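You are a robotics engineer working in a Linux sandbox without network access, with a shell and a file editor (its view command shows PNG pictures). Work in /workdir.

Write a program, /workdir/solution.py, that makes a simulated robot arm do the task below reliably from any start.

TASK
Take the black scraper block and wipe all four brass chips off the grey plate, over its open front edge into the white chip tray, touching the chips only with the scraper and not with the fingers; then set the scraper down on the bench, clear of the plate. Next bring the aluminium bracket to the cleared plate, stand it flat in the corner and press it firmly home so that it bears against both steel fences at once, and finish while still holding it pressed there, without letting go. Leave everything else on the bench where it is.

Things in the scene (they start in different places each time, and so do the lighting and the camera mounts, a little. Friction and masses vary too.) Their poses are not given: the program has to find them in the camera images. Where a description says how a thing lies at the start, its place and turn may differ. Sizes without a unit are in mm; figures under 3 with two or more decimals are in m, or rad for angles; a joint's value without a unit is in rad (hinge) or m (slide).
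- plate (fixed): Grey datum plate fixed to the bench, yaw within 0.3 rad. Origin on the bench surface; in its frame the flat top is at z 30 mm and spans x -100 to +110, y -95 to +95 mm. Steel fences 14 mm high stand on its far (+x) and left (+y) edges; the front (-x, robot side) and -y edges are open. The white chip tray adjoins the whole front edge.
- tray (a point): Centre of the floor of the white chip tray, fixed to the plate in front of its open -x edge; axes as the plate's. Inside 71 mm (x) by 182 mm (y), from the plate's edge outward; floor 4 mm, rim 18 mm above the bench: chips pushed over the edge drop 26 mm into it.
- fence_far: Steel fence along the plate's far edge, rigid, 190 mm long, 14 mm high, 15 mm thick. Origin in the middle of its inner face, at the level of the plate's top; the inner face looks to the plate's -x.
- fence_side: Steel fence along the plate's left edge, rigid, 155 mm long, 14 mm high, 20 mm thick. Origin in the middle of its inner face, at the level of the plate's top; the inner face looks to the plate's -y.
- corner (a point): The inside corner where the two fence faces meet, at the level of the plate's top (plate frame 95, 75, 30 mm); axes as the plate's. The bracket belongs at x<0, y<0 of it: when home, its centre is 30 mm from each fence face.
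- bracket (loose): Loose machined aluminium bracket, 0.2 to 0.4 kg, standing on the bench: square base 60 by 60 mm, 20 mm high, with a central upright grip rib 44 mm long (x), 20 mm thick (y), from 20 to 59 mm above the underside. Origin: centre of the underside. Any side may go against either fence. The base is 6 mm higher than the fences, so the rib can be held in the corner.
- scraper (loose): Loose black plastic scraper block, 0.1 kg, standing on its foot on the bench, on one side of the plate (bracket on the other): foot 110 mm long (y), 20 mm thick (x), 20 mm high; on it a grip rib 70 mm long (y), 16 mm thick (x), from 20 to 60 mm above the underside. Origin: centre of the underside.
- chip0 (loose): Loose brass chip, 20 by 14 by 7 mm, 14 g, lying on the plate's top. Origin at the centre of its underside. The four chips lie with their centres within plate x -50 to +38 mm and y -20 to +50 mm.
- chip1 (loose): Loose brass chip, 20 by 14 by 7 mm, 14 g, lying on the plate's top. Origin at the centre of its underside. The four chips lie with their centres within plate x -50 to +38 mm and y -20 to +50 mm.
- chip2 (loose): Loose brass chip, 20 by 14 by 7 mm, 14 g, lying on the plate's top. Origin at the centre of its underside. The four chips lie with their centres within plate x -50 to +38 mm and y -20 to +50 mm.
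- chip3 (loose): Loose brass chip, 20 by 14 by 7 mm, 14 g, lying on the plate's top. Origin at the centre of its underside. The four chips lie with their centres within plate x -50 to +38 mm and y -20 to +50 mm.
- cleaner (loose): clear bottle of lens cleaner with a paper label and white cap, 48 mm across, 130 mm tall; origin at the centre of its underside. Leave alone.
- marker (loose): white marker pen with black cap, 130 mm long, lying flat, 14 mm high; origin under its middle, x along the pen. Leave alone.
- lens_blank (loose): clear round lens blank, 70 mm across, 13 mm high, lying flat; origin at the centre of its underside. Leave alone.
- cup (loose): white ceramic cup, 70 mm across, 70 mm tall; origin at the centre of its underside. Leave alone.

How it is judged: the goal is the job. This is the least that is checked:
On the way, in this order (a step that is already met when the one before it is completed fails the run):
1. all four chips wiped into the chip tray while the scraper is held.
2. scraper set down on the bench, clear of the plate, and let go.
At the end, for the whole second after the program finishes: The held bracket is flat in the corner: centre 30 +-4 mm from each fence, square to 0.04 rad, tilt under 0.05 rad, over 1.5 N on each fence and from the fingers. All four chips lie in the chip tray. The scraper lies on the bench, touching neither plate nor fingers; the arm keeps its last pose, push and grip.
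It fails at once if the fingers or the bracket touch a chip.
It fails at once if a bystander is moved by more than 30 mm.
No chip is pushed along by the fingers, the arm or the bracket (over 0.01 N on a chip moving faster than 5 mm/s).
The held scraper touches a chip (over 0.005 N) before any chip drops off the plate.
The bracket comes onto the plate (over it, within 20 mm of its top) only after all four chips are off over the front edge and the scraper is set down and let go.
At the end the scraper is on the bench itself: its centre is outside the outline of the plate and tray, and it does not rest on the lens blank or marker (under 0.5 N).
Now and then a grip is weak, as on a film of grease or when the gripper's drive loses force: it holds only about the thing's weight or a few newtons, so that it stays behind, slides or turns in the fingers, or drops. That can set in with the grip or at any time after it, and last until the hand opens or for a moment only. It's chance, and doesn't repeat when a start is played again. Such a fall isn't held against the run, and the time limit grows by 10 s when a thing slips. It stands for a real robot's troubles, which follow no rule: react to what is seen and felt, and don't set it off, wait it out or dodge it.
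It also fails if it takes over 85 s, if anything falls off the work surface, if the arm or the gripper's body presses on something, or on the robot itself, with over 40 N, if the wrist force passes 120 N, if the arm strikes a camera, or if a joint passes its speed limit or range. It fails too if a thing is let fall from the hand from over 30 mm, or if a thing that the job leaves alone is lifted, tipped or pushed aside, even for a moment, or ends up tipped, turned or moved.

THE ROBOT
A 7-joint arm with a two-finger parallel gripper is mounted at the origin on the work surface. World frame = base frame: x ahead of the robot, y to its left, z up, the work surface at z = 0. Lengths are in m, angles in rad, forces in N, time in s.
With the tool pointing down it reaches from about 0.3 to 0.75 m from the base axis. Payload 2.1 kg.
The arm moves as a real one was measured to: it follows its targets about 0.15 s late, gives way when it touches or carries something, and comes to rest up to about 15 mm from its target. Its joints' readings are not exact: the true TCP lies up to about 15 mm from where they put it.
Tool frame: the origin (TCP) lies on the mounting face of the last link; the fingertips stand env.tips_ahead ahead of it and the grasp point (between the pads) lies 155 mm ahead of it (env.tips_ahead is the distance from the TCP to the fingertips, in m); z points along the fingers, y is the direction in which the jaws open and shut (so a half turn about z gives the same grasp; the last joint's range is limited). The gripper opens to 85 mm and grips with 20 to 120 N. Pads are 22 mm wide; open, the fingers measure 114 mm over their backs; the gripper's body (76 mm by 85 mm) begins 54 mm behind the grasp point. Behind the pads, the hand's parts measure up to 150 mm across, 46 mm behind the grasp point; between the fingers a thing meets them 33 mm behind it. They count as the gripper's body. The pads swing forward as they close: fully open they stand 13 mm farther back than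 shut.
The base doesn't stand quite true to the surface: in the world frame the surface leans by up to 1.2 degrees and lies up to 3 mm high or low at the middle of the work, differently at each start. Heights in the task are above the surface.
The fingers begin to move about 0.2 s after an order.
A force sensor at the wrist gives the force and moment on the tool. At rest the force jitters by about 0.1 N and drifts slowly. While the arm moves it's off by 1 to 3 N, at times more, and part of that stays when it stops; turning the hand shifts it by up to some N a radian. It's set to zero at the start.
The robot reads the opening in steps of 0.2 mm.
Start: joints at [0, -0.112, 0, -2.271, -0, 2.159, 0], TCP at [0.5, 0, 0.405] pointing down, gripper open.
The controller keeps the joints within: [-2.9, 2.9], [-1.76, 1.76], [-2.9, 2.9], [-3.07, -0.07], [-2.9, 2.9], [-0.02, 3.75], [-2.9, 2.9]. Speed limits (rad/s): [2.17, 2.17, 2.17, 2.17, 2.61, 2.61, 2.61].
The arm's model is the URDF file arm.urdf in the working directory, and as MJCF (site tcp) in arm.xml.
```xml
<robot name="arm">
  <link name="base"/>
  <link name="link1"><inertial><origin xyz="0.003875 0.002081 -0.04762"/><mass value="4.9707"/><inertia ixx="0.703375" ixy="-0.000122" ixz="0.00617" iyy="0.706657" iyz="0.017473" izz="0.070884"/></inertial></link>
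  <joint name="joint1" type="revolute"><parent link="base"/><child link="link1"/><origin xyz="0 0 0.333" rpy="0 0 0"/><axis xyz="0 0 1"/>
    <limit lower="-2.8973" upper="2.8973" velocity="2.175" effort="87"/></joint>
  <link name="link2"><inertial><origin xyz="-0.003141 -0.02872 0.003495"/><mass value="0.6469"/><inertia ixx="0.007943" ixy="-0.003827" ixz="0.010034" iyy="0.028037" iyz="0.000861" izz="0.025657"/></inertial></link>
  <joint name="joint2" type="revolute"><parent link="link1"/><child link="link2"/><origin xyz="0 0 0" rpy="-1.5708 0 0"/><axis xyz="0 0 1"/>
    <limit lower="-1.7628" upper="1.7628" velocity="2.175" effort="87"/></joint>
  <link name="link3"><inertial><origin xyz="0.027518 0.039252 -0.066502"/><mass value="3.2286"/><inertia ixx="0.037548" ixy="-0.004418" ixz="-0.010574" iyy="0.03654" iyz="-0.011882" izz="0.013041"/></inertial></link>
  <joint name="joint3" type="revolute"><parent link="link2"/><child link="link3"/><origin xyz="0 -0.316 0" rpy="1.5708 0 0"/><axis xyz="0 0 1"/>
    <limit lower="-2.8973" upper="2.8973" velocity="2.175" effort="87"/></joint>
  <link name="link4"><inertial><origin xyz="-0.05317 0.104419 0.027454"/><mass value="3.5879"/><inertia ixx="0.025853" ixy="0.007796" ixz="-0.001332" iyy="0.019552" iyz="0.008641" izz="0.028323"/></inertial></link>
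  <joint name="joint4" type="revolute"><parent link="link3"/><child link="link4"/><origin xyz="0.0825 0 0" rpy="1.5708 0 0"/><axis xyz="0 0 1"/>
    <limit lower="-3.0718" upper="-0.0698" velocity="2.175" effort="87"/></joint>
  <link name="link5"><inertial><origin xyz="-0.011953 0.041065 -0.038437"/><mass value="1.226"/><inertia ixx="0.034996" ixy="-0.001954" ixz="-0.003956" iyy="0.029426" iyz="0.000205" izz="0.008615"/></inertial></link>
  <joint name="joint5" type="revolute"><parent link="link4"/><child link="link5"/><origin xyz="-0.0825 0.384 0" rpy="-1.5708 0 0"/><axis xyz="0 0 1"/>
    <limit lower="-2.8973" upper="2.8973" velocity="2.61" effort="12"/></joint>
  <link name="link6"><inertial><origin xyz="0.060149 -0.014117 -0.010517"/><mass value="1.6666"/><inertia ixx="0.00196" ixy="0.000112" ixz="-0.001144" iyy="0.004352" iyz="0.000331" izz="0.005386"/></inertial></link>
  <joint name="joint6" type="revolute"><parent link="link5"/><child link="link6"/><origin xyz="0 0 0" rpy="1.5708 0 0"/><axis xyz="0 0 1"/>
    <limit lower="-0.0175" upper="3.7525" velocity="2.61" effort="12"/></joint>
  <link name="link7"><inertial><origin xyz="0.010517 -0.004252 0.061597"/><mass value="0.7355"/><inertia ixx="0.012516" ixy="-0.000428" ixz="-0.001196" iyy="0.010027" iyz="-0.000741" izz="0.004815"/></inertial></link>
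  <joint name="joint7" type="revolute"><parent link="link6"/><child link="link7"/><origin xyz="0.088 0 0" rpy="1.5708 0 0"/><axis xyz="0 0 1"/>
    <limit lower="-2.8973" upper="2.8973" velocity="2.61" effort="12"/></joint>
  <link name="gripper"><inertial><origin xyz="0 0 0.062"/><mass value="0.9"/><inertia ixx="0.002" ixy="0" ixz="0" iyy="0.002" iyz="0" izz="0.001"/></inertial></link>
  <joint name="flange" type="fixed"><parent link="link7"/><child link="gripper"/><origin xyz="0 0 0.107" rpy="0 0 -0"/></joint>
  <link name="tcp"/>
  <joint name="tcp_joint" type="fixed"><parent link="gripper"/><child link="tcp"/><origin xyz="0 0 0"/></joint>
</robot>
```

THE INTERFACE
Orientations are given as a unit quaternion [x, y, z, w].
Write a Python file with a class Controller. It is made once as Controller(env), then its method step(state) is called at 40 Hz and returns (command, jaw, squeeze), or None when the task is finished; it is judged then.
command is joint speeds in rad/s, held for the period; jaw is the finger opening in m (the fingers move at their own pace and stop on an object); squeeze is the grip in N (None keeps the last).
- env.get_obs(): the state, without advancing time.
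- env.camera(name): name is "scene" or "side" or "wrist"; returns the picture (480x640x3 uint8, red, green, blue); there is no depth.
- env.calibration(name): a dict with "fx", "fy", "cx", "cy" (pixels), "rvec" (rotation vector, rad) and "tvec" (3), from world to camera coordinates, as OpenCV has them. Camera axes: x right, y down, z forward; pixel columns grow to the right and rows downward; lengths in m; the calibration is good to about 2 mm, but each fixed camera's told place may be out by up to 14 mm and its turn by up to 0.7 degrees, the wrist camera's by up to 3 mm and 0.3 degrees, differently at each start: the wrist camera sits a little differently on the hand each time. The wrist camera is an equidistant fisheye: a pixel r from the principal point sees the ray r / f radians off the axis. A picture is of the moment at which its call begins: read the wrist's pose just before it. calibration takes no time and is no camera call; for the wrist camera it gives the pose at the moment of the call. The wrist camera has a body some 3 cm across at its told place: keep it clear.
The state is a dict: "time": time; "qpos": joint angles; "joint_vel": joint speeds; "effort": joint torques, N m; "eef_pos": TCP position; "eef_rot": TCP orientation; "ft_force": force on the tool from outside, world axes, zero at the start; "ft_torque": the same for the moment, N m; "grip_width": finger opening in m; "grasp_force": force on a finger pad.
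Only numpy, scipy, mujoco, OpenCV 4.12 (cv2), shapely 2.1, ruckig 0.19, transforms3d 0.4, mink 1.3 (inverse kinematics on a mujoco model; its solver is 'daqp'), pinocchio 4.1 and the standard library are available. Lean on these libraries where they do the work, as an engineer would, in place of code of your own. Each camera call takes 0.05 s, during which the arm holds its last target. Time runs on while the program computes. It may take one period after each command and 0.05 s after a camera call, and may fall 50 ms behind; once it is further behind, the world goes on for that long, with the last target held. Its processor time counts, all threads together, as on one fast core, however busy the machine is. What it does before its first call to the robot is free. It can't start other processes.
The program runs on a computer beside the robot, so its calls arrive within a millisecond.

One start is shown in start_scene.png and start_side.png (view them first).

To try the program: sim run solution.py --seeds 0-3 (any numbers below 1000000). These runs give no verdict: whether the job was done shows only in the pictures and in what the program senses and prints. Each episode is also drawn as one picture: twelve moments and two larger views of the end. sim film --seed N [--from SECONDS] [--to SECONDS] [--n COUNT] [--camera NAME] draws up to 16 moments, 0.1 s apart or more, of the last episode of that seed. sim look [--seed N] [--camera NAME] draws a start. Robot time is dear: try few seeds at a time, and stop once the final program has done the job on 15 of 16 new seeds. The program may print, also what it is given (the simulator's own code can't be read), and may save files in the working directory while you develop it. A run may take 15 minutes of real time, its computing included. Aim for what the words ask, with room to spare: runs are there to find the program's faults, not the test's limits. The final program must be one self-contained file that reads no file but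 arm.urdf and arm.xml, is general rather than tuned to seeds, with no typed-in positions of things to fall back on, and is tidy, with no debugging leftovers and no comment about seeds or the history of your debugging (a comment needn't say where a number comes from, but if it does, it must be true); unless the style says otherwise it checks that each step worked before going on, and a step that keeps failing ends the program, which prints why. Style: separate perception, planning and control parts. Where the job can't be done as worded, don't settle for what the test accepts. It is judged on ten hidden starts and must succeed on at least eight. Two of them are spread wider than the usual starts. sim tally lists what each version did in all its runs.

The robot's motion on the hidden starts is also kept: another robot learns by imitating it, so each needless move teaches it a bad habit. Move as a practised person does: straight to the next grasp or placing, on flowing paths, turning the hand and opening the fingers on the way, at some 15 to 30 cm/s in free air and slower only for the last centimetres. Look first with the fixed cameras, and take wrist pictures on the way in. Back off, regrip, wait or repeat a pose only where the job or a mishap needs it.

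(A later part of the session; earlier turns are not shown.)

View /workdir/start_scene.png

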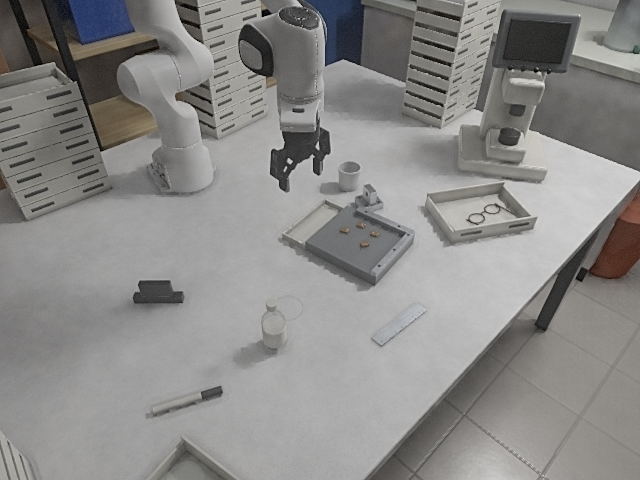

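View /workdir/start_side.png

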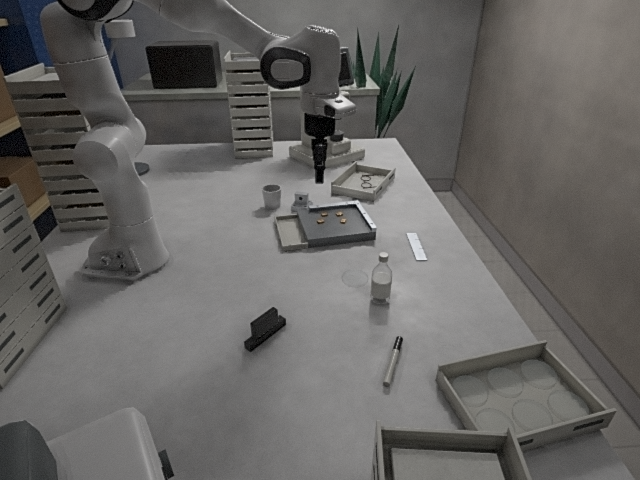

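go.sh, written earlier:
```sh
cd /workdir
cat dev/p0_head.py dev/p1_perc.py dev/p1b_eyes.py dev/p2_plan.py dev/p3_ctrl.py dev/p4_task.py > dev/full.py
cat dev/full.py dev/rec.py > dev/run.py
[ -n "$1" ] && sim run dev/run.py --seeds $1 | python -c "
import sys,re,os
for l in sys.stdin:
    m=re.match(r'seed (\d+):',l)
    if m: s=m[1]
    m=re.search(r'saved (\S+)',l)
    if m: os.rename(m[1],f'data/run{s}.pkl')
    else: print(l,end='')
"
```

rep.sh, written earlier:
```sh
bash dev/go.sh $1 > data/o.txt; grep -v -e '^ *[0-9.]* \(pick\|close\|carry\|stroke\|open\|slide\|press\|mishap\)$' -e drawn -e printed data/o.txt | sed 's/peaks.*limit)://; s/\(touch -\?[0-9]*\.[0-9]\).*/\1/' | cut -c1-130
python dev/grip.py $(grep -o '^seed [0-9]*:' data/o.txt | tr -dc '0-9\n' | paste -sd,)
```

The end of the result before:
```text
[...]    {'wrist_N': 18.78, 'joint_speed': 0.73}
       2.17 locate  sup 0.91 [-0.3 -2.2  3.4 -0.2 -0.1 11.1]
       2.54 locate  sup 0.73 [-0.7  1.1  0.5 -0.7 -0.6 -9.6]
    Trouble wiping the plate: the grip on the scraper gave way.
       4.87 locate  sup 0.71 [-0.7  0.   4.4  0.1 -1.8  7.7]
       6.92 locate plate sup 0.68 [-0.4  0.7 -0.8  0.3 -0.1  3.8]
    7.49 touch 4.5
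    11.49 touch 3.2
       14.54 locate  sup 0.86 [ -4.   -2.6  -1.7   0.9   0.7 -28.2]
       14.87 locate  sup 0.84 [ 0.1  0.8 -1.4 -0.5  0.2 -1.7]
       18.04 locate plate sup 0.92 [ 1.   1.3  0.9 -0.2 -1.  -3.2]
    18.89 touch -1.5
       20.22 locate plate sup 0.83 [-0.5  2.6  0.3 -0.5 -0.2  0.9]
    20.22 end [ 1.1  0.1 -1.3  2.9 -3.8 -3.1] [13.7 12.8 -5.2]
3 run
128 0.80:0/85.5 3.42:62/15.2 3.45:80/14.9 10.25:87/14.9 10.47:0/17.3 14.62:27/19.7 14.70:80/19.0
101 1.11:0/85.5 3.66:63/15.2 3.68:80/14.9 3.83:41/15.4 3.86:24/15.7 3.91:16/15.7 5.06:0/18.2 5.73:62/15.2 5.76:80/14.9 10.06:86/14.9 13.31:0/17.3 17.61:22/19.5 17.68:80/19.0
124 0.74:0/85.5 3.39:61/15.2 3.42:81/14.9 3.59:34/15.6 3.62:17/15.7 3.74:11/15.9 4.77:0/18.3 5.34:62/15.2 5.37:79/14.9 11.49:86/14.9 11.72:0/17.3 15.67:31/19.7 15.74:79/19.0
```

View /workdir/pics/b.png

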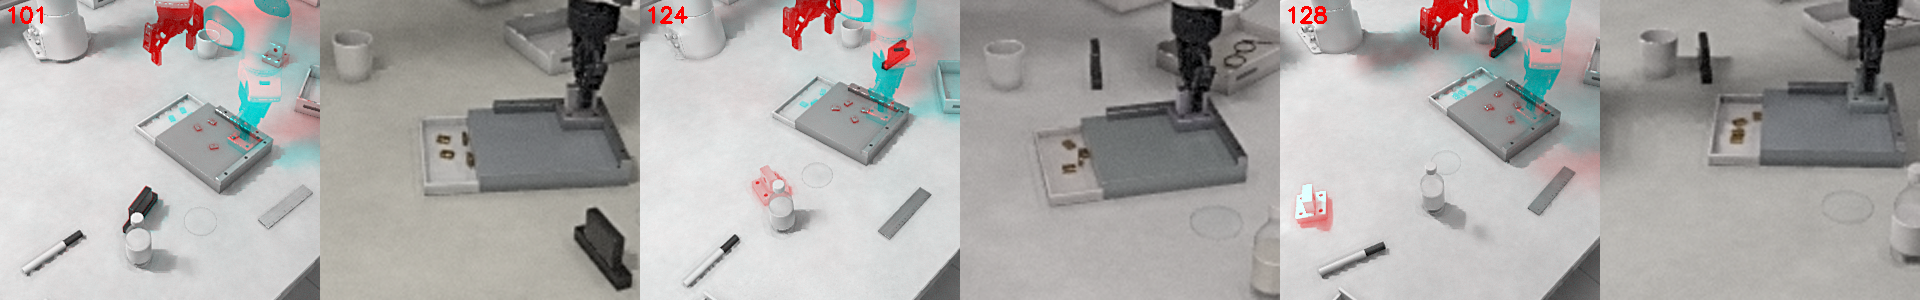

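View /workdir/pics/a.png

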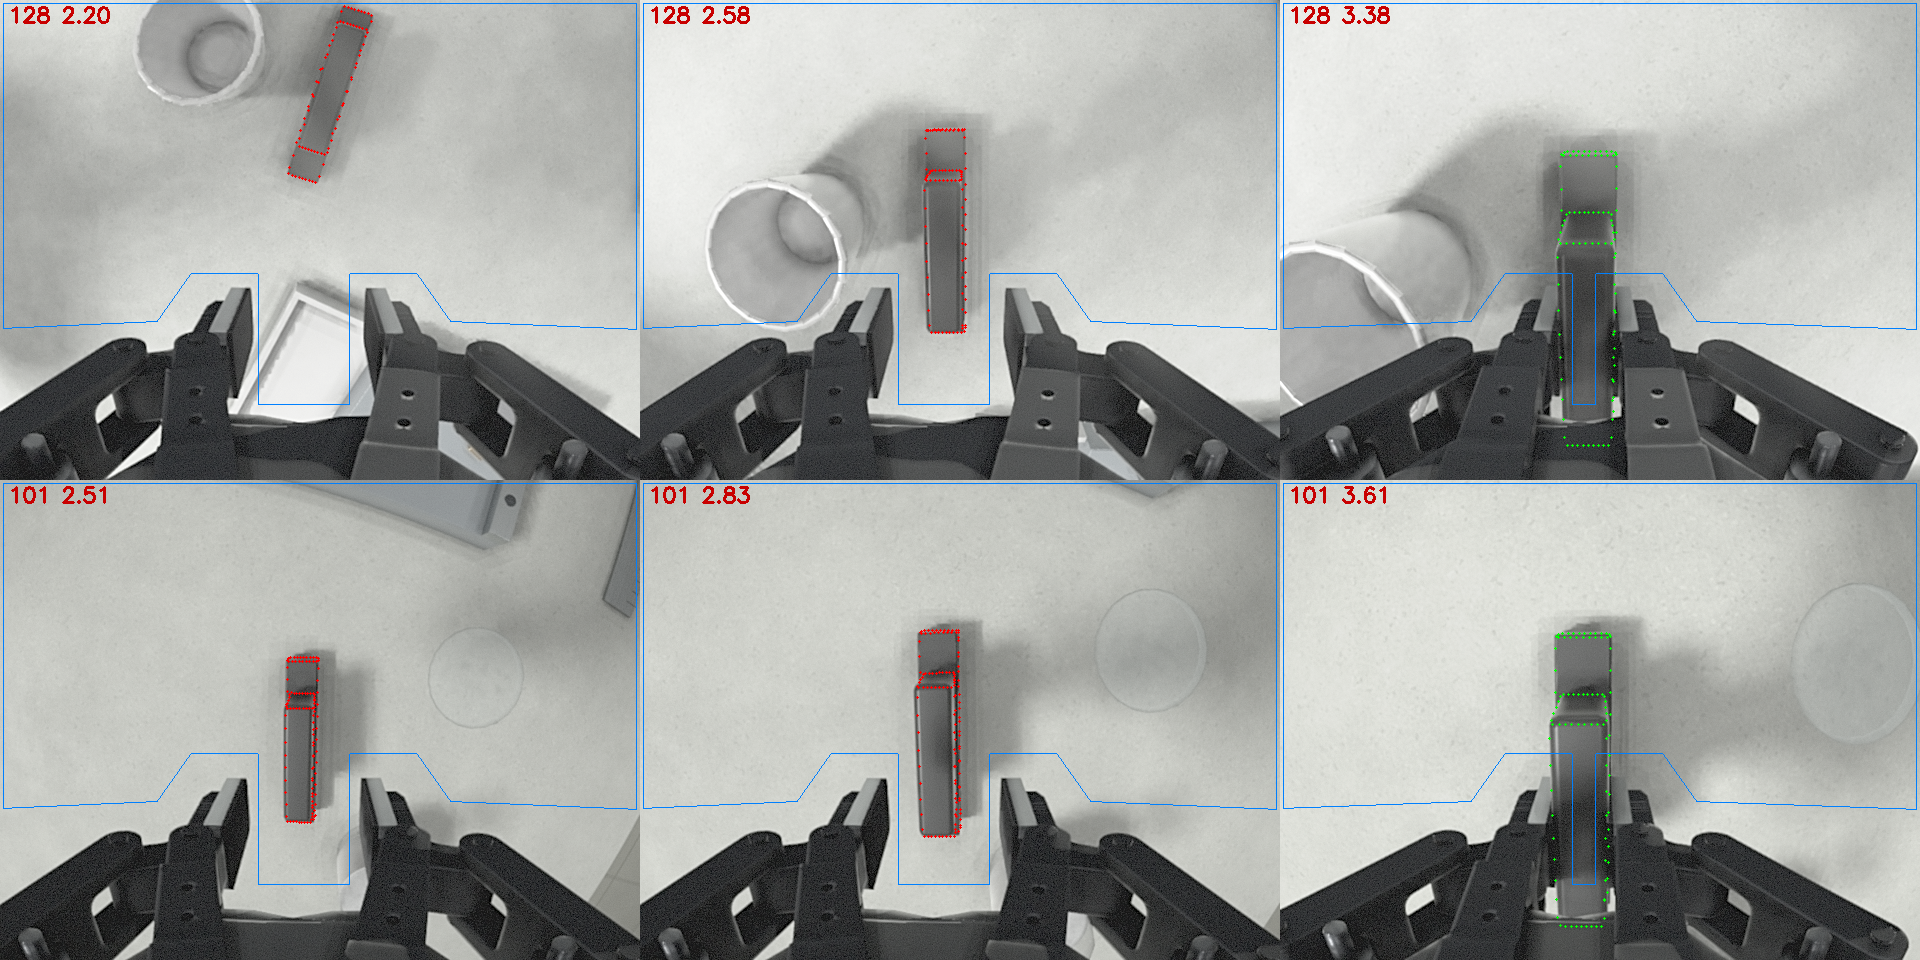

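```bash
cd /workdir; wc -l dev/*.py; cat dev/go.sh dev/rep.sh dev/rec.py; cat dev/p0_head.py dev/p1_perc.py
```

```bash
cd /workdir; cat dev/p1b_eyes.py dev/p2_plan.py
```

```bash
cd /workdir; cat dev/p3_ctrl.py; cat dev/ed.py
```

```bash
cd /workdir; cat dev/p4_task.py
```

```text
    11 dev/cap.py
    10 dev/chk.py
     9 dev/ed.py
  1500 dev/full.py
     7 dev/grip.py
     8 dev/mont.py
    95 dev/p0_head.py
   455 dev/p1_perc.py
   118 dev/p1b_eyes.py
   179 dev/p2_plan.py
   204 dev/p3_ctrl.py
   449 dev/p4_task.py
    30 dev/rec.py
  1530 dev/run.py
    21 dev/show.py
    49 dev/sysid.py
    69 dev/t.py
    21 dev/t2.py
     4 dev/t3.py
    16 dev/th.py
    20 dev/tp.py
    10 dev/tr.py
    32 dev/trs.py
    39 dev/ts.py
    25 dev/tsur.py
  4911 total
cd /workdir
cat dev/p0_head.py dev/p1_perc.py dev/p1b_eyes.py dev/p2_plan.py dev/p3_ctrl.py dev/p4_task.py > dev/full.py
cat dev/full.py dev/rec.py > dev/run.py
[ -n "$1" ] && sim run dev/run.py --seeds $1 | python -c "
import sys,re,os
for l in sys.stdin:
    m=re.match(r'seed (\d+):',l)
    if m: s=m[1]
    m=re.search(r'saved (\S+)',l)
    if m: os.rename(m[1],f'data/run{s}.pkl')
    else: print(l,end='')
"
bash dev/go.sh $1 > data/o.txt; grep -v -e '^ *[0-9.]* \(pick\|close\|carry\|stroke\|open\|slide\|press\|mishap\)$' -e drawn -e printed data/o.txt | sed 's/peaks.*limit)://; s/\(touch -\?[0-9]*\.[0-9]\).*/\1/' | cut -c1-130
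python dev/grip.py $(grep -o '^seed [0-9]*:' data/o.txt | tr -dc '0-9\n' | paste -sd,)


import pickle, time as _t
np.set_printoptions(precision=1, suppress=True, linewidth=200)
REC = dict(log=[], pics=[], notes=[], fits=[])
def note(*a):
    REC['notes'].append((CTL.arm.time, a[0])); print('%.2f' % CTL.arm.time, *[[y * 1e3 for y in x] if isinstance(x, tuple) else x for x in a])
def trace(k, n, s, d, view, shape, frame):
    print('   %.2f %s %s sup %.2f' % (CTL.arm.time, k, 'plate' if shape is PLATE else '', s), d * 1e3)
    REC['fw']=REC.get('fw',{}); REC['fw'][len(REC['pics'])-1]=(view.from_world,view.hand)
    REC['fits'].append((len(REC['pics']) - 1, k, 'PLATE' if shape is PLATE else 'SCRAPER' if shape is SCRAPER else 'BRACKET', frame, s))
class _Env:
    def __init__(s, e): s.e = e; s.get_obs = e.get_obs; s.calibration = e.calibration
    def camera(s, n):
        o, c = s.e.get_obs(), s.e.calibration(n); im = s.e.camera(n); REC['pics'].append((n, o, c, im)); return im
_C = Controller
class Controller(_C):
    def __init__(s, env):
        global CTL
        CTL = s; s.e = _Env(env); super().__init__(s.e)
    def step(s, st):
        t = _t.process_time(); r = None
        try: r = super().step(st)
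        finally:
            a = s.arm
            REC['log'].append(dict(st=st, t=a.time, ref=a.reference, hand=a.hand, cmd=None if r is None else r[0], jaw=a.jaw, ex=a.exerted, cpu=_t.process_time() - t, bias=a.bias, trim=a.trim))
            if r is None:
                for c in ('scene','side'): s.e.camera(c)
                n = 'data/r%d.pkl' % (_t.time_ns() % 10**9); pickle.dump(REC, open(n, 'wb')); print('saved', n)
        return r
"""Wipe the chips off the datum plate with the scraper, then press the bracket into the corner.

Parts: geometry helpers, perception (edge models fitted to the pictures), planning (grasps and
paths), control (arm servo and motion primitives) and the task sequence that joins them.
Poses are 4x4 matrices in the base frame; lengths are in m unless a name or comment says mm.
"""
import itertools
from collections import deque

import cv2
import mink
import mujoco
import numpy as np
from scipy.ndimage import gaussian_filter1d
from scipy.spatial.transform import Rotation
from shapely import MultiPoint, box

cv2.setNumThreads(1)

DT = 0.025
MM = 1e-3
GRASP_AHEAD, TIPS_BEYOND = 0.155, 0.018
UP = np.array([0.0, 0.0, 1.0])


class Mishap(Exception):
    """A step went wrong in a way that another try may mend."""


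class Failure(Exception):
    """A step cannot be done; the message says why."""


# ======================================================================================
# Geometry
# ======================================================================================

def rotation(rotvec):
    return cv2.Rodrigues(np.asarray(rotvec, float))[0]


def rotvec(matrix):
    return Rotation.from_matrix(matrix).as_rotvec()


def pose(position=(0, 0, 0), turn=(0, 0, 0)):
    """Pose from a position and a rotation vector or matrix."""
    result = np.eye(4)
    result[:3, :3] = turn if np.ndim(turn) == 2 else rotation(turn)
    result[:3, 3] = position
    return result


def flat_pose(x=0.0, y=0.0, z=0.0, yaw=0.0):
    return pose((x, y, z), (0, 0, yaw))


def inverse(frame):
    return pose(-frame[:3, :3].T @ frame[:3, 3], frame[:3, :3].T)


def apply(frame, points):
    return np.asarray(points) @ frame[:3, :3].T + frame[:3, 3]


def shifted(frame, offset):
    return pose(frame[:3, 3] + offset, frame[:3, :3])


def difference(a, b):
    """Shift and rotation vector, in the outer frame's axes, that take pose b to pose a."""
    return np.r_[a[:3, 3] - b[:3, 3], rotvec(a[:3, :3] @ b[:3, :3].T)]


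def displaced(frame, twist):
    return pose(frame[:3, 3] + twist[:3], rotation(twist[3:]) @ frame[:3, :3])


def tilt_of(frame, bench):
    """The angle between the z axes of two frames."""
    return np.arccos(np.clip(frame[:3, 2] @ bench[:3, 2], -1, 1))


def yaw_of(frame):
    return np.arctan2(frame[1, 0], frame[0, 0])


def wrap(angle, period=2 * np.pi):
    return (angle + period / 2) % period - period / 2


def limited(vector, length):
    return vector * min(1.0, length / max(np.linalg.norm(vector), 1e-12))


# ======================================================================================
# Perception
# ======================================================================================

class BoxShape:
    """Edge model of a thing made of boxes (x0, x1, y0, y1, z0, z1) and dark round holes
    (centre, axis, radius), all given in mm. Level edges get at least `least` points."""

    def __init__(self, boxes, spacing, holes=(), least=1):
        bounds = np.array(boxes, float).reshape(-1, 3, 2) * MM
        self.low, self.high = bounds[..., 0], bounds[..., 1]
        self.corners = np.array([c for part in bounds for c in itertools.product(*part)])
        self.centre = (self.corners.min(0) + self.corners.max(0)) / 2
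        samples = [s for part in bounds for s in self._box_samples(part, spacing * MM, least)]
        self.holes = np.array([hole[0] for hole in holes]).reshape(-1, 3) * MM
        self.hole_rims = np.array([[np.add(centre, 1.7 * radius * sign * along) * MM for sign in (-1, 1)
                                    for along in np.delete(np.eye(3), axis, 0)]
                                   for centre, axis, radius in holes]).reshape(-1, 4, 3)
        for centre, axis, radius in holes:
            a, b = np.delete(np.eye(3), axis, 0)
            for angle in np.arange(8) * np.pi / 4:
                cos, sin = np.cos(angle), np.sin(angle)
                samples.append(((centre + radius * (a * cos + b * sin)) * MM, b * cos - a * sin))
        self.points, self.tangents = map(np.array, zip(*samples))

    def _box_samples(self, part, spacing, least):
        """Points along a box's edges, without the seams where two boxes join flush."""
        for axis, (i, j) in itertools.product(range(3), itertools.product((0, 1), repeat=2)):
            a, b = (axis + 1) % 3, (axis + 2) % 3
            count = max(least if axis < 2 else 1, round((part[axis, 1] - part[axis, 0]) / spacing))
            around = np.zeros((4, 3))
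            around[:, [a, b]] = np.array([(1, 1), (1, -1), (-1, 1), (-1, -1)]) * 0.3 * MM
            for share in (np.arange(count) + 0.5) / count:
                point = np.empty(3)
                point[[axis, a, b]] = np.interp(share, (0, 1), part[axis]), part[a, i], part[b, j]
                probes = (point + around)[:, None]
                if ((probes > self.low) & (probes < self.high)).all(2).any(1).sum() % 2:
                    yield point, np.eye(3)[axis]

    def in_sight(self, points, eye):
        """Which of some surface points an eye sees; both are given in the thing's frame."""
        rays = (eye - points)[:, None] + 1e-9
        a = (self.low + 0.1 * MM - points[:, None]) / rays
        b = (self.high - 0.1 * MM - points[:, None]) / rays
        enter, leave = np.minimum(a, b).max(2), np.maximum(a, b).min(2)
        return ~((enter < leave) & (leave > 0)).any(1)

    def edges(self, eye):
        """Points and tangents of the edges in sight."""
        seen = self.in_sight(self.points, eye)
        return self.points[seen], self.tangents[seen]


class RoundShape:
    """Edge model of an upright round thing: the outline of its (radius, height) profile, the
    near halves of some rings and its top ring, all given in mm."""

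    def __init__(self, profile, rings):
        self.profile, self.rings = np.array(profile) * MM, np.array(rings) * MM
        self.radius, self.height = self.profile.max(0)
        self.centre = UP * self.height / 2
        self.corners = np.array([(r * np.cos(a), r * np.sin(a), z) for r, z in self.profile
                                 for a in np.arange(8) * np.pi / 4])

    def edges(self, eye):
        front = np.r_[eye[:2], 0] / np.linalg.norm(eye[:2])
        side = np.cross(UP, front)
        samples = []
        for a, b in zip(self.profile, self.profile[1:]):
            count = int(np.linalg.norm(b - a) / (6 * MM))
            for sign, k in itertools.product((-1, 1), range(count)):
                radius, height = a + (b - a) * (k + 0.5) / count
                along = sign * side * (b - a)[0] + UP * (b - a)[1]
                samples.append((sign * side * radius + UP * height, along / np.linalg.norm(along)))
        arcs = [(ring, np.linspace(-1.2, 1.2, 7)) for ring in self.rings]
        arcs.append((self.profile[-1], np.arange(14) * np.pi / 7))
        for (radius, height), angles in arcs:
            for cos, sin in zip(np.cos(angles), np.sin(angles)):
                samples.append((radius * (front * cos + side * sin) + UP * height,
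                                side * cos - front * sin))
        return tuple(map(np.array, zip(*samples)))


PLATE_TOP, FENCE_TOP = 0.030, 0.044
PLATE_FRONT, TRAY_FRONT, PLATE_BACK, PLATE_HALF_WIDTH = -0.100, -0.175, 0.110, 0.095
CORNER = np.array([0.095, 0.075, PLATE_TOP])
CHIP_REACH, CHIP_HEIGHT, CHIPS_MAX_X = 0.0122, 0.007, 0.038
SCRAPER_HALF = np.array([0.010, 0.055])
BRACKET_HALF = 0.030

PLATE = BoxShape([(-100, 110, -95, 95, 0, 30), (95, 110, -95, 95, 30, 44), (-60, 95, 75, 95, 30, 44),
                  (-175, -171, -95, 95, 0, 18), (-171, -100, -95, -91, 0, 18),
                  (-171, -100, 91, 95, 0, 18), (-171, -100, -91, 91, 0, 4)], 12,
                 [((x, 85, 44), 2, 3.6) for x in (-32.5, 67.5)]
                 + [((102.5, y, 44), 2, 3.6) for y in (-70, 0, 70)])
# The scraper shows a little smaller than its nominal size.
SCRAPER = BoxShape([(-9.6, 9.6, -54.4, 54.4, 0, 19.6), (-7.6, 7.6, -34.4, 34.4, 19.6, 59.6)], 8, least=9)
BRACKET = BoxShape([(-30, 30, -30, 30, 0, 20), (-22, 22, -10, 10, 20, 59)], 6,
                   [((x, y, 20), 2, 4) for x in (-20, 20) for y in (-20, 20)]
                   + [((0, y, 42), 1, 6.5) for y in (-10, 10)])
BOTTLE = RoundShape([(24, 4), (24, 88), (11, 110), (11, 130)], [(24, 15), (24, 60)])
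CUP = RoundShape([(29, 2), (34, 70)], [(29, 2)])
HAND = BoxShape([(-12, 12, -57, -42, -35, 6), (-12, 12, 42, 57, -35, 6), (-18, 18, -75, 75, -100, -35),
                 (-40, 40, -43, 43, -155, -54)], 50)


class View:
    """One picture with its camera model and the hand's pose at that moment. A jaw opening marks
    it as the wrist camera's."""

    def __init__(self, image, calibration, opening=None, hand=None):
        self.image, self.hand = image, hand
        self.focal = np.array([calibration["fx"], calibration["fy"]])
        self.principal = np.array([calibration["cx"], calibration["cy"]])
        self.from_world = pose(calibration["tvec"], calibration["rvec"])
        self.fisheye = opening is not None
        self.grey = cv2.GaussianBlur(cv2.cvtColor(image, cv2.COLOR_RGB2GRAY).astype(np.float32),
                                     (0, 0), 0.8)
        self.clear = np.zeros(self.grey.shape, np.uint8)
        self.clear[3:-3, 3:-3] = 1
        if self.fisheye:
            self._mask_hand(opening)
        self._fields = {}

    def _mask_hand(self, opening):
        gap = max(opening * 1450 - 10, 0)
        outline = np.array([(gap, 405), (gap, 274), (gap + 66, 274), (gap + 100, 322), (340, 330),
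                            (340, 480), (0, 480), (0, 405)])
        for sign in (-1, 1):
            cv2.fillPoly(self.clear, [(outline * (sign, 1) + (304, 0)).astype(np.int32)], 0)

    def hide(self, points):
        """Disregard the part of the picture covered by the hull of some points."""
        hull = cv2.convexHull(np.clip(self.project(points), -2000, 2000).round().astype(np.int32))
        cv2.fillConvexPoly(self.clear, hull, 0)
        cv2.polylines(self.clear, [hull], True, 0, 4)
        self._fields.clear()

    def hide_hand(self):
        for low, high in zip(HAND.low, HAND.high):
            self.hide(apply(self.hand, list(itertools.product(*zip(low, high)))))

    @property
    def eye(self):
        return inverse(self.from_world)[:3, 3]

    def _pixels(self, x, y, z):
        if self.fisheye:
            radius = np.sqrt(x * x + y * y) + 1e-9
            scale = np.arctan2(radius, z) / radius
        else:
            scale = 1 / z
        (fx, fy), (cx, cy) = self.focal.tolist(), self.principal.tolist()
        return np.stack([x * scale * fx + cx, y * scale * fy + cy], -1)

    def project(self, points):
        return self._pixels(*np.moveaxis(apply(self.from_world, points), -1, 0))

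    def project_sums(self, places, offsets):
        """The pixels of every place plus every offset."""
        places = apply(self.from_world, places).T.astype(np.float32)
        offsets = (self.from_world[:3, :3] @ offsets.T).astype(np.float32)
        return self._pixels(*(np.add.outer(p, o) for p, o in zip(places, offsets)))

    def on_plane(self, pixels, frame, height):
        """Where the pixels' rays meet the plane z = height of a frame, in that frame."""
        flat = (np.reshape(pixels, (-1, 2)) - self.principal) / self.focal
        angle = np.linalg.norm(flat, axis=1) + 1e-12
        rays = np.c_[flat, angle / np.tan(angle) if self.fisheye else np.ones(len(flat))]
        camera = inverse(self.from_world @ frame)
        rays = rays @ camera[:3, :3].T
        return camera[:3, 3] + rays * ((height - camera[2, 3]) / rays[:, 2:])

    @staticmethod
    def sample(array, pixels):
        """Values at pixels (rows x columns x 2); zero outside the picture."""
        return cv2.remap(array, pixels.astype(np.float32), None, cv2.INTER_LINEAR)

    def values(self, array, points):
        """Values at the pixels of some points in space."""
        pixels = self.project(points)
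        blocks = np.array_split(pixels, len(pixels) // 30000 + 1)
        return np.concatenate([self.sample(array, b[None])[0] for b in blocks]) if len(pixels) else np.zeros(0)

    def bench_grey(self, plate):
        if self.fisheye:
            return np.percentile(self.grey[:270:8, ::8], 80)
        return np.percentile(self.values(self.grey, apply(plate, grid(0.2, 0.3, 0.02))), 70)

    def sees(self, pixels):
        return self.sample(self.clear, pixels[None])[0] > 0

    def edge_field(self, blur):
        """Edge strength times (cos, sin) of twice the gradient's angle, spread by blur pixels."""
        if blur not in self._fields:
            gx, gy = (cv2.Sobel(self.grey, cv2.CV_32F, *d, scale=0.125) for d in ((1, 0), (0, 1)))
            weight = self.clear / (gx * gx + gy * gy + 9.0)
            field = cv2.merge([(gx * gx - gy * gy) * weight, 2 * gx * gy * weight])
            self._fields[blur] = cv2.GaussianBlur(field, (0, 0), blur)
        return self._fields[blur]

    def edges_of(self, shape, frame):
        """A posed shape's visible edge points, their pixels and their normals in the picture."""
        points, tangents = shape.edges(apply(inverse(frame), self.eye))
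        pixels = self.project(apply(frame, points))
        along = self.project(apply(frame, points + tangents * MM)) - pixels
        return points, pixels, along[:, ::-1] * (1, -1) / np.linalg.norm(along, axis=1)[:, None]


def grid(half_x, half_y, step):
    xs, ys = (np.arange(-round(h / step), round(h / step) + 1) * step for h in (half_x, half_y))
    return np.stack(np.meshgrid(xs, ys, [0.0]), -1).reshape(-1, 3)


def edge_scores(views, shape, frame, places, blur):
    """How well the pictures' edges match the shape, turned as frame, at each of the places.
    Hidden edges count neither for nor against it."""
    typical = pose(places.mean(0), frame[:3, :3])
    agreement, visible = 0.0, 0.0
    for view in views:
        points, _, normals = view.edges_of(shape, typical)
        some = np.linspace(0, len(points) - 1, min(len(points), 80)).astype(int)
        (nx, ny), offsets = normals[some].T, points[some] @ frame[:3, :3].T
        pixels = view.project_sums(places, offsets)
        doubled = np.c_[nx * nx - ny * ny, 2 * nx * ny].astype(np.float32)
        agreement += view.sample(view.edge_field(blur), pixels).reshape(len(places), -1) @ doubled.ravel() / len(some)
        visible += view.sample(view.clear, pixels[:, ::4]).mean(1)
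    return agreement / (0.75 * visible + 0.25 * len(views))


def search(views, shape, plane, places, angles, blur, count=1, apart=0.03, rest=np.eye(4)):
    """The best separate (score, pose) matches of a shape that is posed as `rest` at one of the
    places of a plane's frame and turned about that frame's z axis by one of the angles."""
    tiles = np.floor(places[:, :2] / 0.3) @ (1, 100) if len(places) > 2000 else np.zeros(len(places))
    turns = [flat_pose(yaw=angle) @ rest for angle in angles]
    scores = np.zeros((len(turns), len(places)))
    for tile in np.unique(tiles):
        part = tiles == tile
        for row, turn in zip(scores, turns):
            row[part] = edge_scores(views, shape, plane @ turn, apply(plane, places[part] + turn[:3, 3]), blur)
    matches = []
    while len(matches) < count and len(places) and scores.max() > -1:
        turn, place = np.unravel_index(scores.argmax(), scores.shape)
        matches.append((scores.max(), plane @ shifted(turns[turn], places[place])))
        scores[:, np.linalg.norm(places - places[place], axis=1) < apart] = -1
    return matches


def search_near(views, shape, frame, reach, step, yaws, blur):
    return search(views, shape, frame, grid(reach, reach, step), yaws, blur)[0][1]


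def match_edges(view, shape, frame, reach):
    """For each model edge point, the offset to the likeliest picture edge along its normal, the
    trust in that edge, and the offset's derivative by a twist in the shape's own frame."""
    points, pixels, normals = view.edges_of(shape, frame)
    seen = view.sees(pixels)
    if not seen.any():
        return np.zeros(0), np.zeros(0), np.zeros((0, 6))
    points, pixels, normals = points[seen], pixels[seen], normals[seen]
    steps = np.arange(-reach - 2, reach + 3)
    profile = view.sample(view.grey, pixels[:, None] + steps[:, None] * normals[:, None])
    slope = np.abs(profile[:, 2:] - profile[:, :-2]) / 2
    before, middle, after = slope[:, :-2], slope[:, 1:-1], slope[:, 2:]
    strength = middle ** 2 / (middle ** 2 + 6.0) * ((middle >= before) & (middle > after))
    peak = (strength * middle ** 0.25 * np.exp(-(steps[2:-2] / reach) ** 2)).argmax(1)
    before, middle, after, strength = (a[np.arange(len(peak)), peak]
                                       for a in (before, middle, after, strength))
    fraction = np.clip(0.5 * (after - before) / (2 * middle - before - after + 1e-6), -0.5, 0.5)
    nudged = view.project(apply(frame, points[:, None] + np.eye(3) * 0.1 * MM)) - pixels[:, None]
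    by_shift = np.einsum("nij,nj->ni", nudged, normals) / (0.1 * MM)
    return peak - reach + fraction, strength, np.c_[by_shift, np.cross(points, by_shift)]


def fit(views, shape, start, spread, reaches=(6, 4, 3, 2, 2), prior=None):
    """Refine a pose against the pictures' edges. spread is the expected deviation from the prior
    (by default the start) along and about its own axes. Returns the pose and the share of its
    edge points that lie on a picture edge."""
    frame, prior = start, start if prior is None else prior
    stiffness = np.diag(1 / np.square(spread))
    support = 0.0
    for reach in reaches:
        offsets, trust, jacobian = map(np.concatenate,
                                       zip(*(match_edges(v, shape, frame, reach) for v in views)))
        if len(offsets) < 12:
            return start, 0.0
        drift = difference(inverse(prior) @ frame, np.eye(4))
        step = np.zeros(6)
        for scale in (0.6, 0.4, 0.3):
            residual = offsets - jacobian @ step
            weighted = jacobian.T * (0.3 * trust / (1 + (residual / (scale * reach)) ** 2) ** 2)
            step = np.linalg.solve(weighted @ jacobian + stiffness,
                                   weighted @ offsets - stiffness @ drift)
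        frame = frame @ pose(step[:3], step[3:])
        support = np.mean(trust * (np.abs(offsets - jacobian @ step) < 1.3))
    return frame, support


def brass_patches(view, frame, height):
    """Where a picture's chip-sized, brass-coloured patches lie, at a height in a frame."""
    red, _, blue = cv2.split(cv2.blur(view.image, (3, 3)).astype(np.float32))
    warmth = (red - blue) / (red + 20)
    brass = (warmth > np.median(warmth[::8, ::8]) + (0.16 if view.fisheye else 0.08)) & (red > 45)
    _, _, stats, centres = cv2.connectedComponentsWithStats(brass.astype(np.uint8))
    keep = np.flatnonzero(stats[1:, cv2.CC_STAT_AREA] >= 8) + 1
    here, right, down = (view.on_plane(centres[keep] + d, frame, height)
                         for d in ((0, 0), (1, 0), (0, 1)))
    areas = stats[keep, cv2.CC_STAT_AREA] * np.linalg.norm(np.cross(right - here, down - here), axis=1)
    return here[(areas > 60 * MM ** 2) & (areas < 3000 * MM ** 2)]


def over_plate(points, margin=0.0, front=PLATE_FRONT):
    """Which points, given in the plate's frame, lie over the plate."""
    x, y = points[..., 0], points[..., 1]
    return (x > front - margin) & (x < PLATE_BACK + margin) & (np.abs(y) < PLATE_HALF_WIDTH + margin)


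def chips_on_plate(view, plate):
    centres = brass_patches(view, plate, PLATE_TOP + CHIP_HEIGHT / 2)
    return centres[over_plate(centres, front=PLATE_FRONT + 0.006)]


def chips_in_tray(view, plate):
    centres = brass_patches(view, plate, CHIP_HEIGHT)
    return centres[over_plate(centres, front=TRAY_FRONT) & (centres[:, 0] < PLATE_FRONT + 0.006)]


def spilled_chips(view, plate):
    """Chips on the bench around the tray."""
    centres = brass_patches(view, plate, CHIP_HEIGHT / 2)
    seen_on_fixture = over_plate(view.on_plane(view.project(apply(plate, centres)), plate, 0.018), 0.006, TRAY_FRONT)
    near = over_plate(centres, 0.07, TRAY_FRONT) & (centres[:, 0] < PLATE_FRONT + 0.03)
    return centres[near & ~seen_on_fixture & ~over_plate(centres, 0.006, TRAY_FRONT)]


def within_reach(points, margin=0.0):
    radius = np.hypot(points[..., 0], points[..., 1])
    return (radius > 0.27 + margin) & (radius < 0.80 - margin) & (points[..., 0] > 0.15 + 2 * margin)


def hole_match(view, shape, frame):
    """From 0 to 1, how clearly the picture has dark spots where the shape's holes should show."""
    holes = apply(frame, shape.holes)
    seen = shape.in_sight(shape.holes, apply(inverse(frame), view.eye)) & (view.values(view.clear, holes) > 0)
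    if not seen.any():
        return 0.0
    rims = view.values(view.grey, apply(frame, shape.hole_rims[seen].reshape(-1, 3))).reshape(-1, 4)
    depth = 1 - view.values(view.grey, holes[seen]) / (np.sort(rims)[:, 1] + 1)
    return np.clip(depth / 0.2, 0, 1).mean()


def fit_best(view, shape, rough, spread, reach, step, yaws, blur, depths=(0,), count=3):
    """Fit from the best grid matches around a rough pose, at some distances along the line of
    sight, and return the best (pose, support)."""
    sight = (rough[:3, 3] - view.eye) / np.linalg.norm(rough[:3, 3] - view.eye)
    matches = [match for depth in depths
               for match in search([view], shape, pose(rough[:3, 3] + sight * depth), grid(reach, reach, step),
                                   yaws, blur, count, 2.1 * step, pose(turn=rough[:3, :3]))]
    matches.sort(key=lambda m: -m[0] - 0.15 * hole_match(view, shape, m[1]))
    reaches = (8, 7, 5, 4, 3, 2) if view.fisheye else (4, 3, 3, 2, 2)
    fits = [fit([view], shape, start, spread, reaches) for _, start in matches[:count]]
    return max(fits, key=lambda f: f[1] + 0.2 * hole_match(view, shape, f[0]))


def find_plate(fixed, wrist):
    """The plate's pose as the wrist camera sees it."""
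    places = grid(0.8, 0.45, 0.01)
    places = places[within_reach(places, 0.08)]
    rough = search(fixed[:1], PLATE, np.eye(4), places, np.arange(-0.56, 0.57, 0.08), 2.0)[0][1]
    rough = search_near([wrist], PLATE, rough, 0.06, 0.003, np.arange(-0.09, 0.1, 0.03), 3.0)
    plate, support = fit_best(wrist, PLATE, rough, (0.02, 0.02, 0.015, 0.02, 0.02, 0.05), 0.012, 0.0015,
                              (-0.015, 0, 0.015), 1.5, np.arange(-15, 16, 5) * MM, 6)
    if support < 0.4:
        raise Failure("the plate was not found in the pictures")
    return plate


def plate_in_fixed_view(view, plate):
    rough = search_near([view], PLATE, plate, 0.06, 0.005, np.arange(-0.06, 0.07, 0.03), 2.0)
    return fit_best(view, PLATE, rough, (0.01, 0.01, 0.01, 0.01, 0.01, 0.05), 0.027, 0.003,
                    np.arange(-0.04, 0.05, 0.02), 1.0, (-0.02, 0, 0.02), 6)[0]


def bench_places(plate, step):
    places = grid(0.45, 0.7, step)
    return places[within_reach(apply(plate, places)) & ~over_plate(places, 0.015, TRAY_FRONT)]


def with_edges(views, plate, places, height):
    """The places above which every view shows some edges, or cannot see."""
    amount = np.inf
    for view in views:
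        edges = cv2.blur(cv2.magnitude(*cv2.split(view.edge_field(1.5))), (21, 21))
        edges -= np.percentile(edges[::8, ::8][view.clear[::8, ::8] > 0], 25)
        edges[view.clear == 0] = 1
        amount = np.minimum(amount, view.values(edges, apply(plate, places + UP * height)))
    return places[amount > max(0.015, np.percentile(amount, 60))]


def darkness(view, plate, points):
    """For each point, whether the view sees it much darker than the bench."""
    return view.values(view.grey, points) < 0.6 * view.bench_grey(plate) * view.values(view.clear, points)


def likeness(view, shape, frame, plate):
    """The edge score of a fitted shape; the scraper must also be dark, the bracket show holes."""
    score = edge_scores([view], shape, frame, frame[None, :3, 3], 0.8)[0]
    if shape is SCRAPER:
        body = np.linspace(0.9 * shape.low + 0.1 * shape.high, 0.1 * shape.low + 0.9 * shape.high, 10)
        return score * darkness(view, plate, apply(frame, body.reshape(-1, 3))).mean()
    if shape is BRACKET:
        return score + 0.15 * hole_match(view, shape, frame)
    return score


def find_standing(name, views, shape, plate, places, turns):
    """The pose of a shape standing on one of the places; it is then hidden in the views."""
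    yaws = np.arange(turns) * np.pi / turns
    guesses = search(views, shape, plate, places, yaws, 1.5, 4)
    if turns > 1:
        guesses += search(views[:1], shape, plate, places, yaws, 1.5, 4)
    found = []
    for _, guess in guesses:
        starts = [search_near([v], shape, guess, 0.012, 0.003, (0,), 1.5) for v in views]
        frames = [fit([v], shape, start, (0.01, 0.01, 0.003, 0.004, 0.004, 0.15), (3, 2))[0]
                  for v, start in zip(views, starts)]
        found.append(([likeness(v, shape, f, plate) for v, f in zip(views, frames)], frames))
    scores, frames = max(found, key=lambda f: sum(f[0]) + max(f[0]), default=([0], None))
    if max(scores) < 0.15:
        raise Failure(f"the {name} was not found in the pictures")
    for view, frame in zip(views, frames):
        view.hide(apply(frame, shape.corners))
    local = [inverse(plate) @ frame for frame in frames]
    x, y = np.average([f[:2, 3] for f in local], 0, np.maximum(scores, 0) ** 2)
    return plate @ flat_pose(x, y, 0, yaw_of(local[np.argmax(scores)]))


def find_loose_things(fixed, plate):
    """Poses of the scraper, the bracket, the bottle and the cup."""
    for view in fixed:
        view.hide(apply(plate, PLATE.corners))
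    places = bench_places(plate, 0.005)
    beside = with_edges(fixed, plate, places[np.abs(places[:, 1]) > PLATE_HALF_WIDTH], 0.03)
    dark = sum(darkness(v, plate, apply(plate, beside + UP * z)) for v in fixed for z in (0.01, 0.03, 0.045)) > 1
    scraper = find_standing("scraper", fixed, SCRAPER, plate, beside[dark], 24)
    opposite = beside[:, 1] * (inverse(plate) @ scraper)[1, 3] < 0
    bracket = find_standing("bracket", fixed, BRACKET, plate, beside[opposite], 16)
    places = grid(0.45, 0.55, 0.006)
    places = places[within_reach(apply(plate, places), -0.04) & ~over_plate(places, 0.02, TRAY_FRONT)]
    bottle = find_standing("bottle", fixed, BOTTLE, plate, with_edges(fixed, plate, places, 0.06), 1)
    places = places[np.linalg.norm(apply(plate, places) - bottle[:3, 3], axis=1) > BOTTLE.radius + CUP.radius]
    cup = find_standing("cup", fixed, CUP, plate, with_edges(fixed, plate, places, 0.06), 1)
    return scraper, bracket, bottle, cup
```

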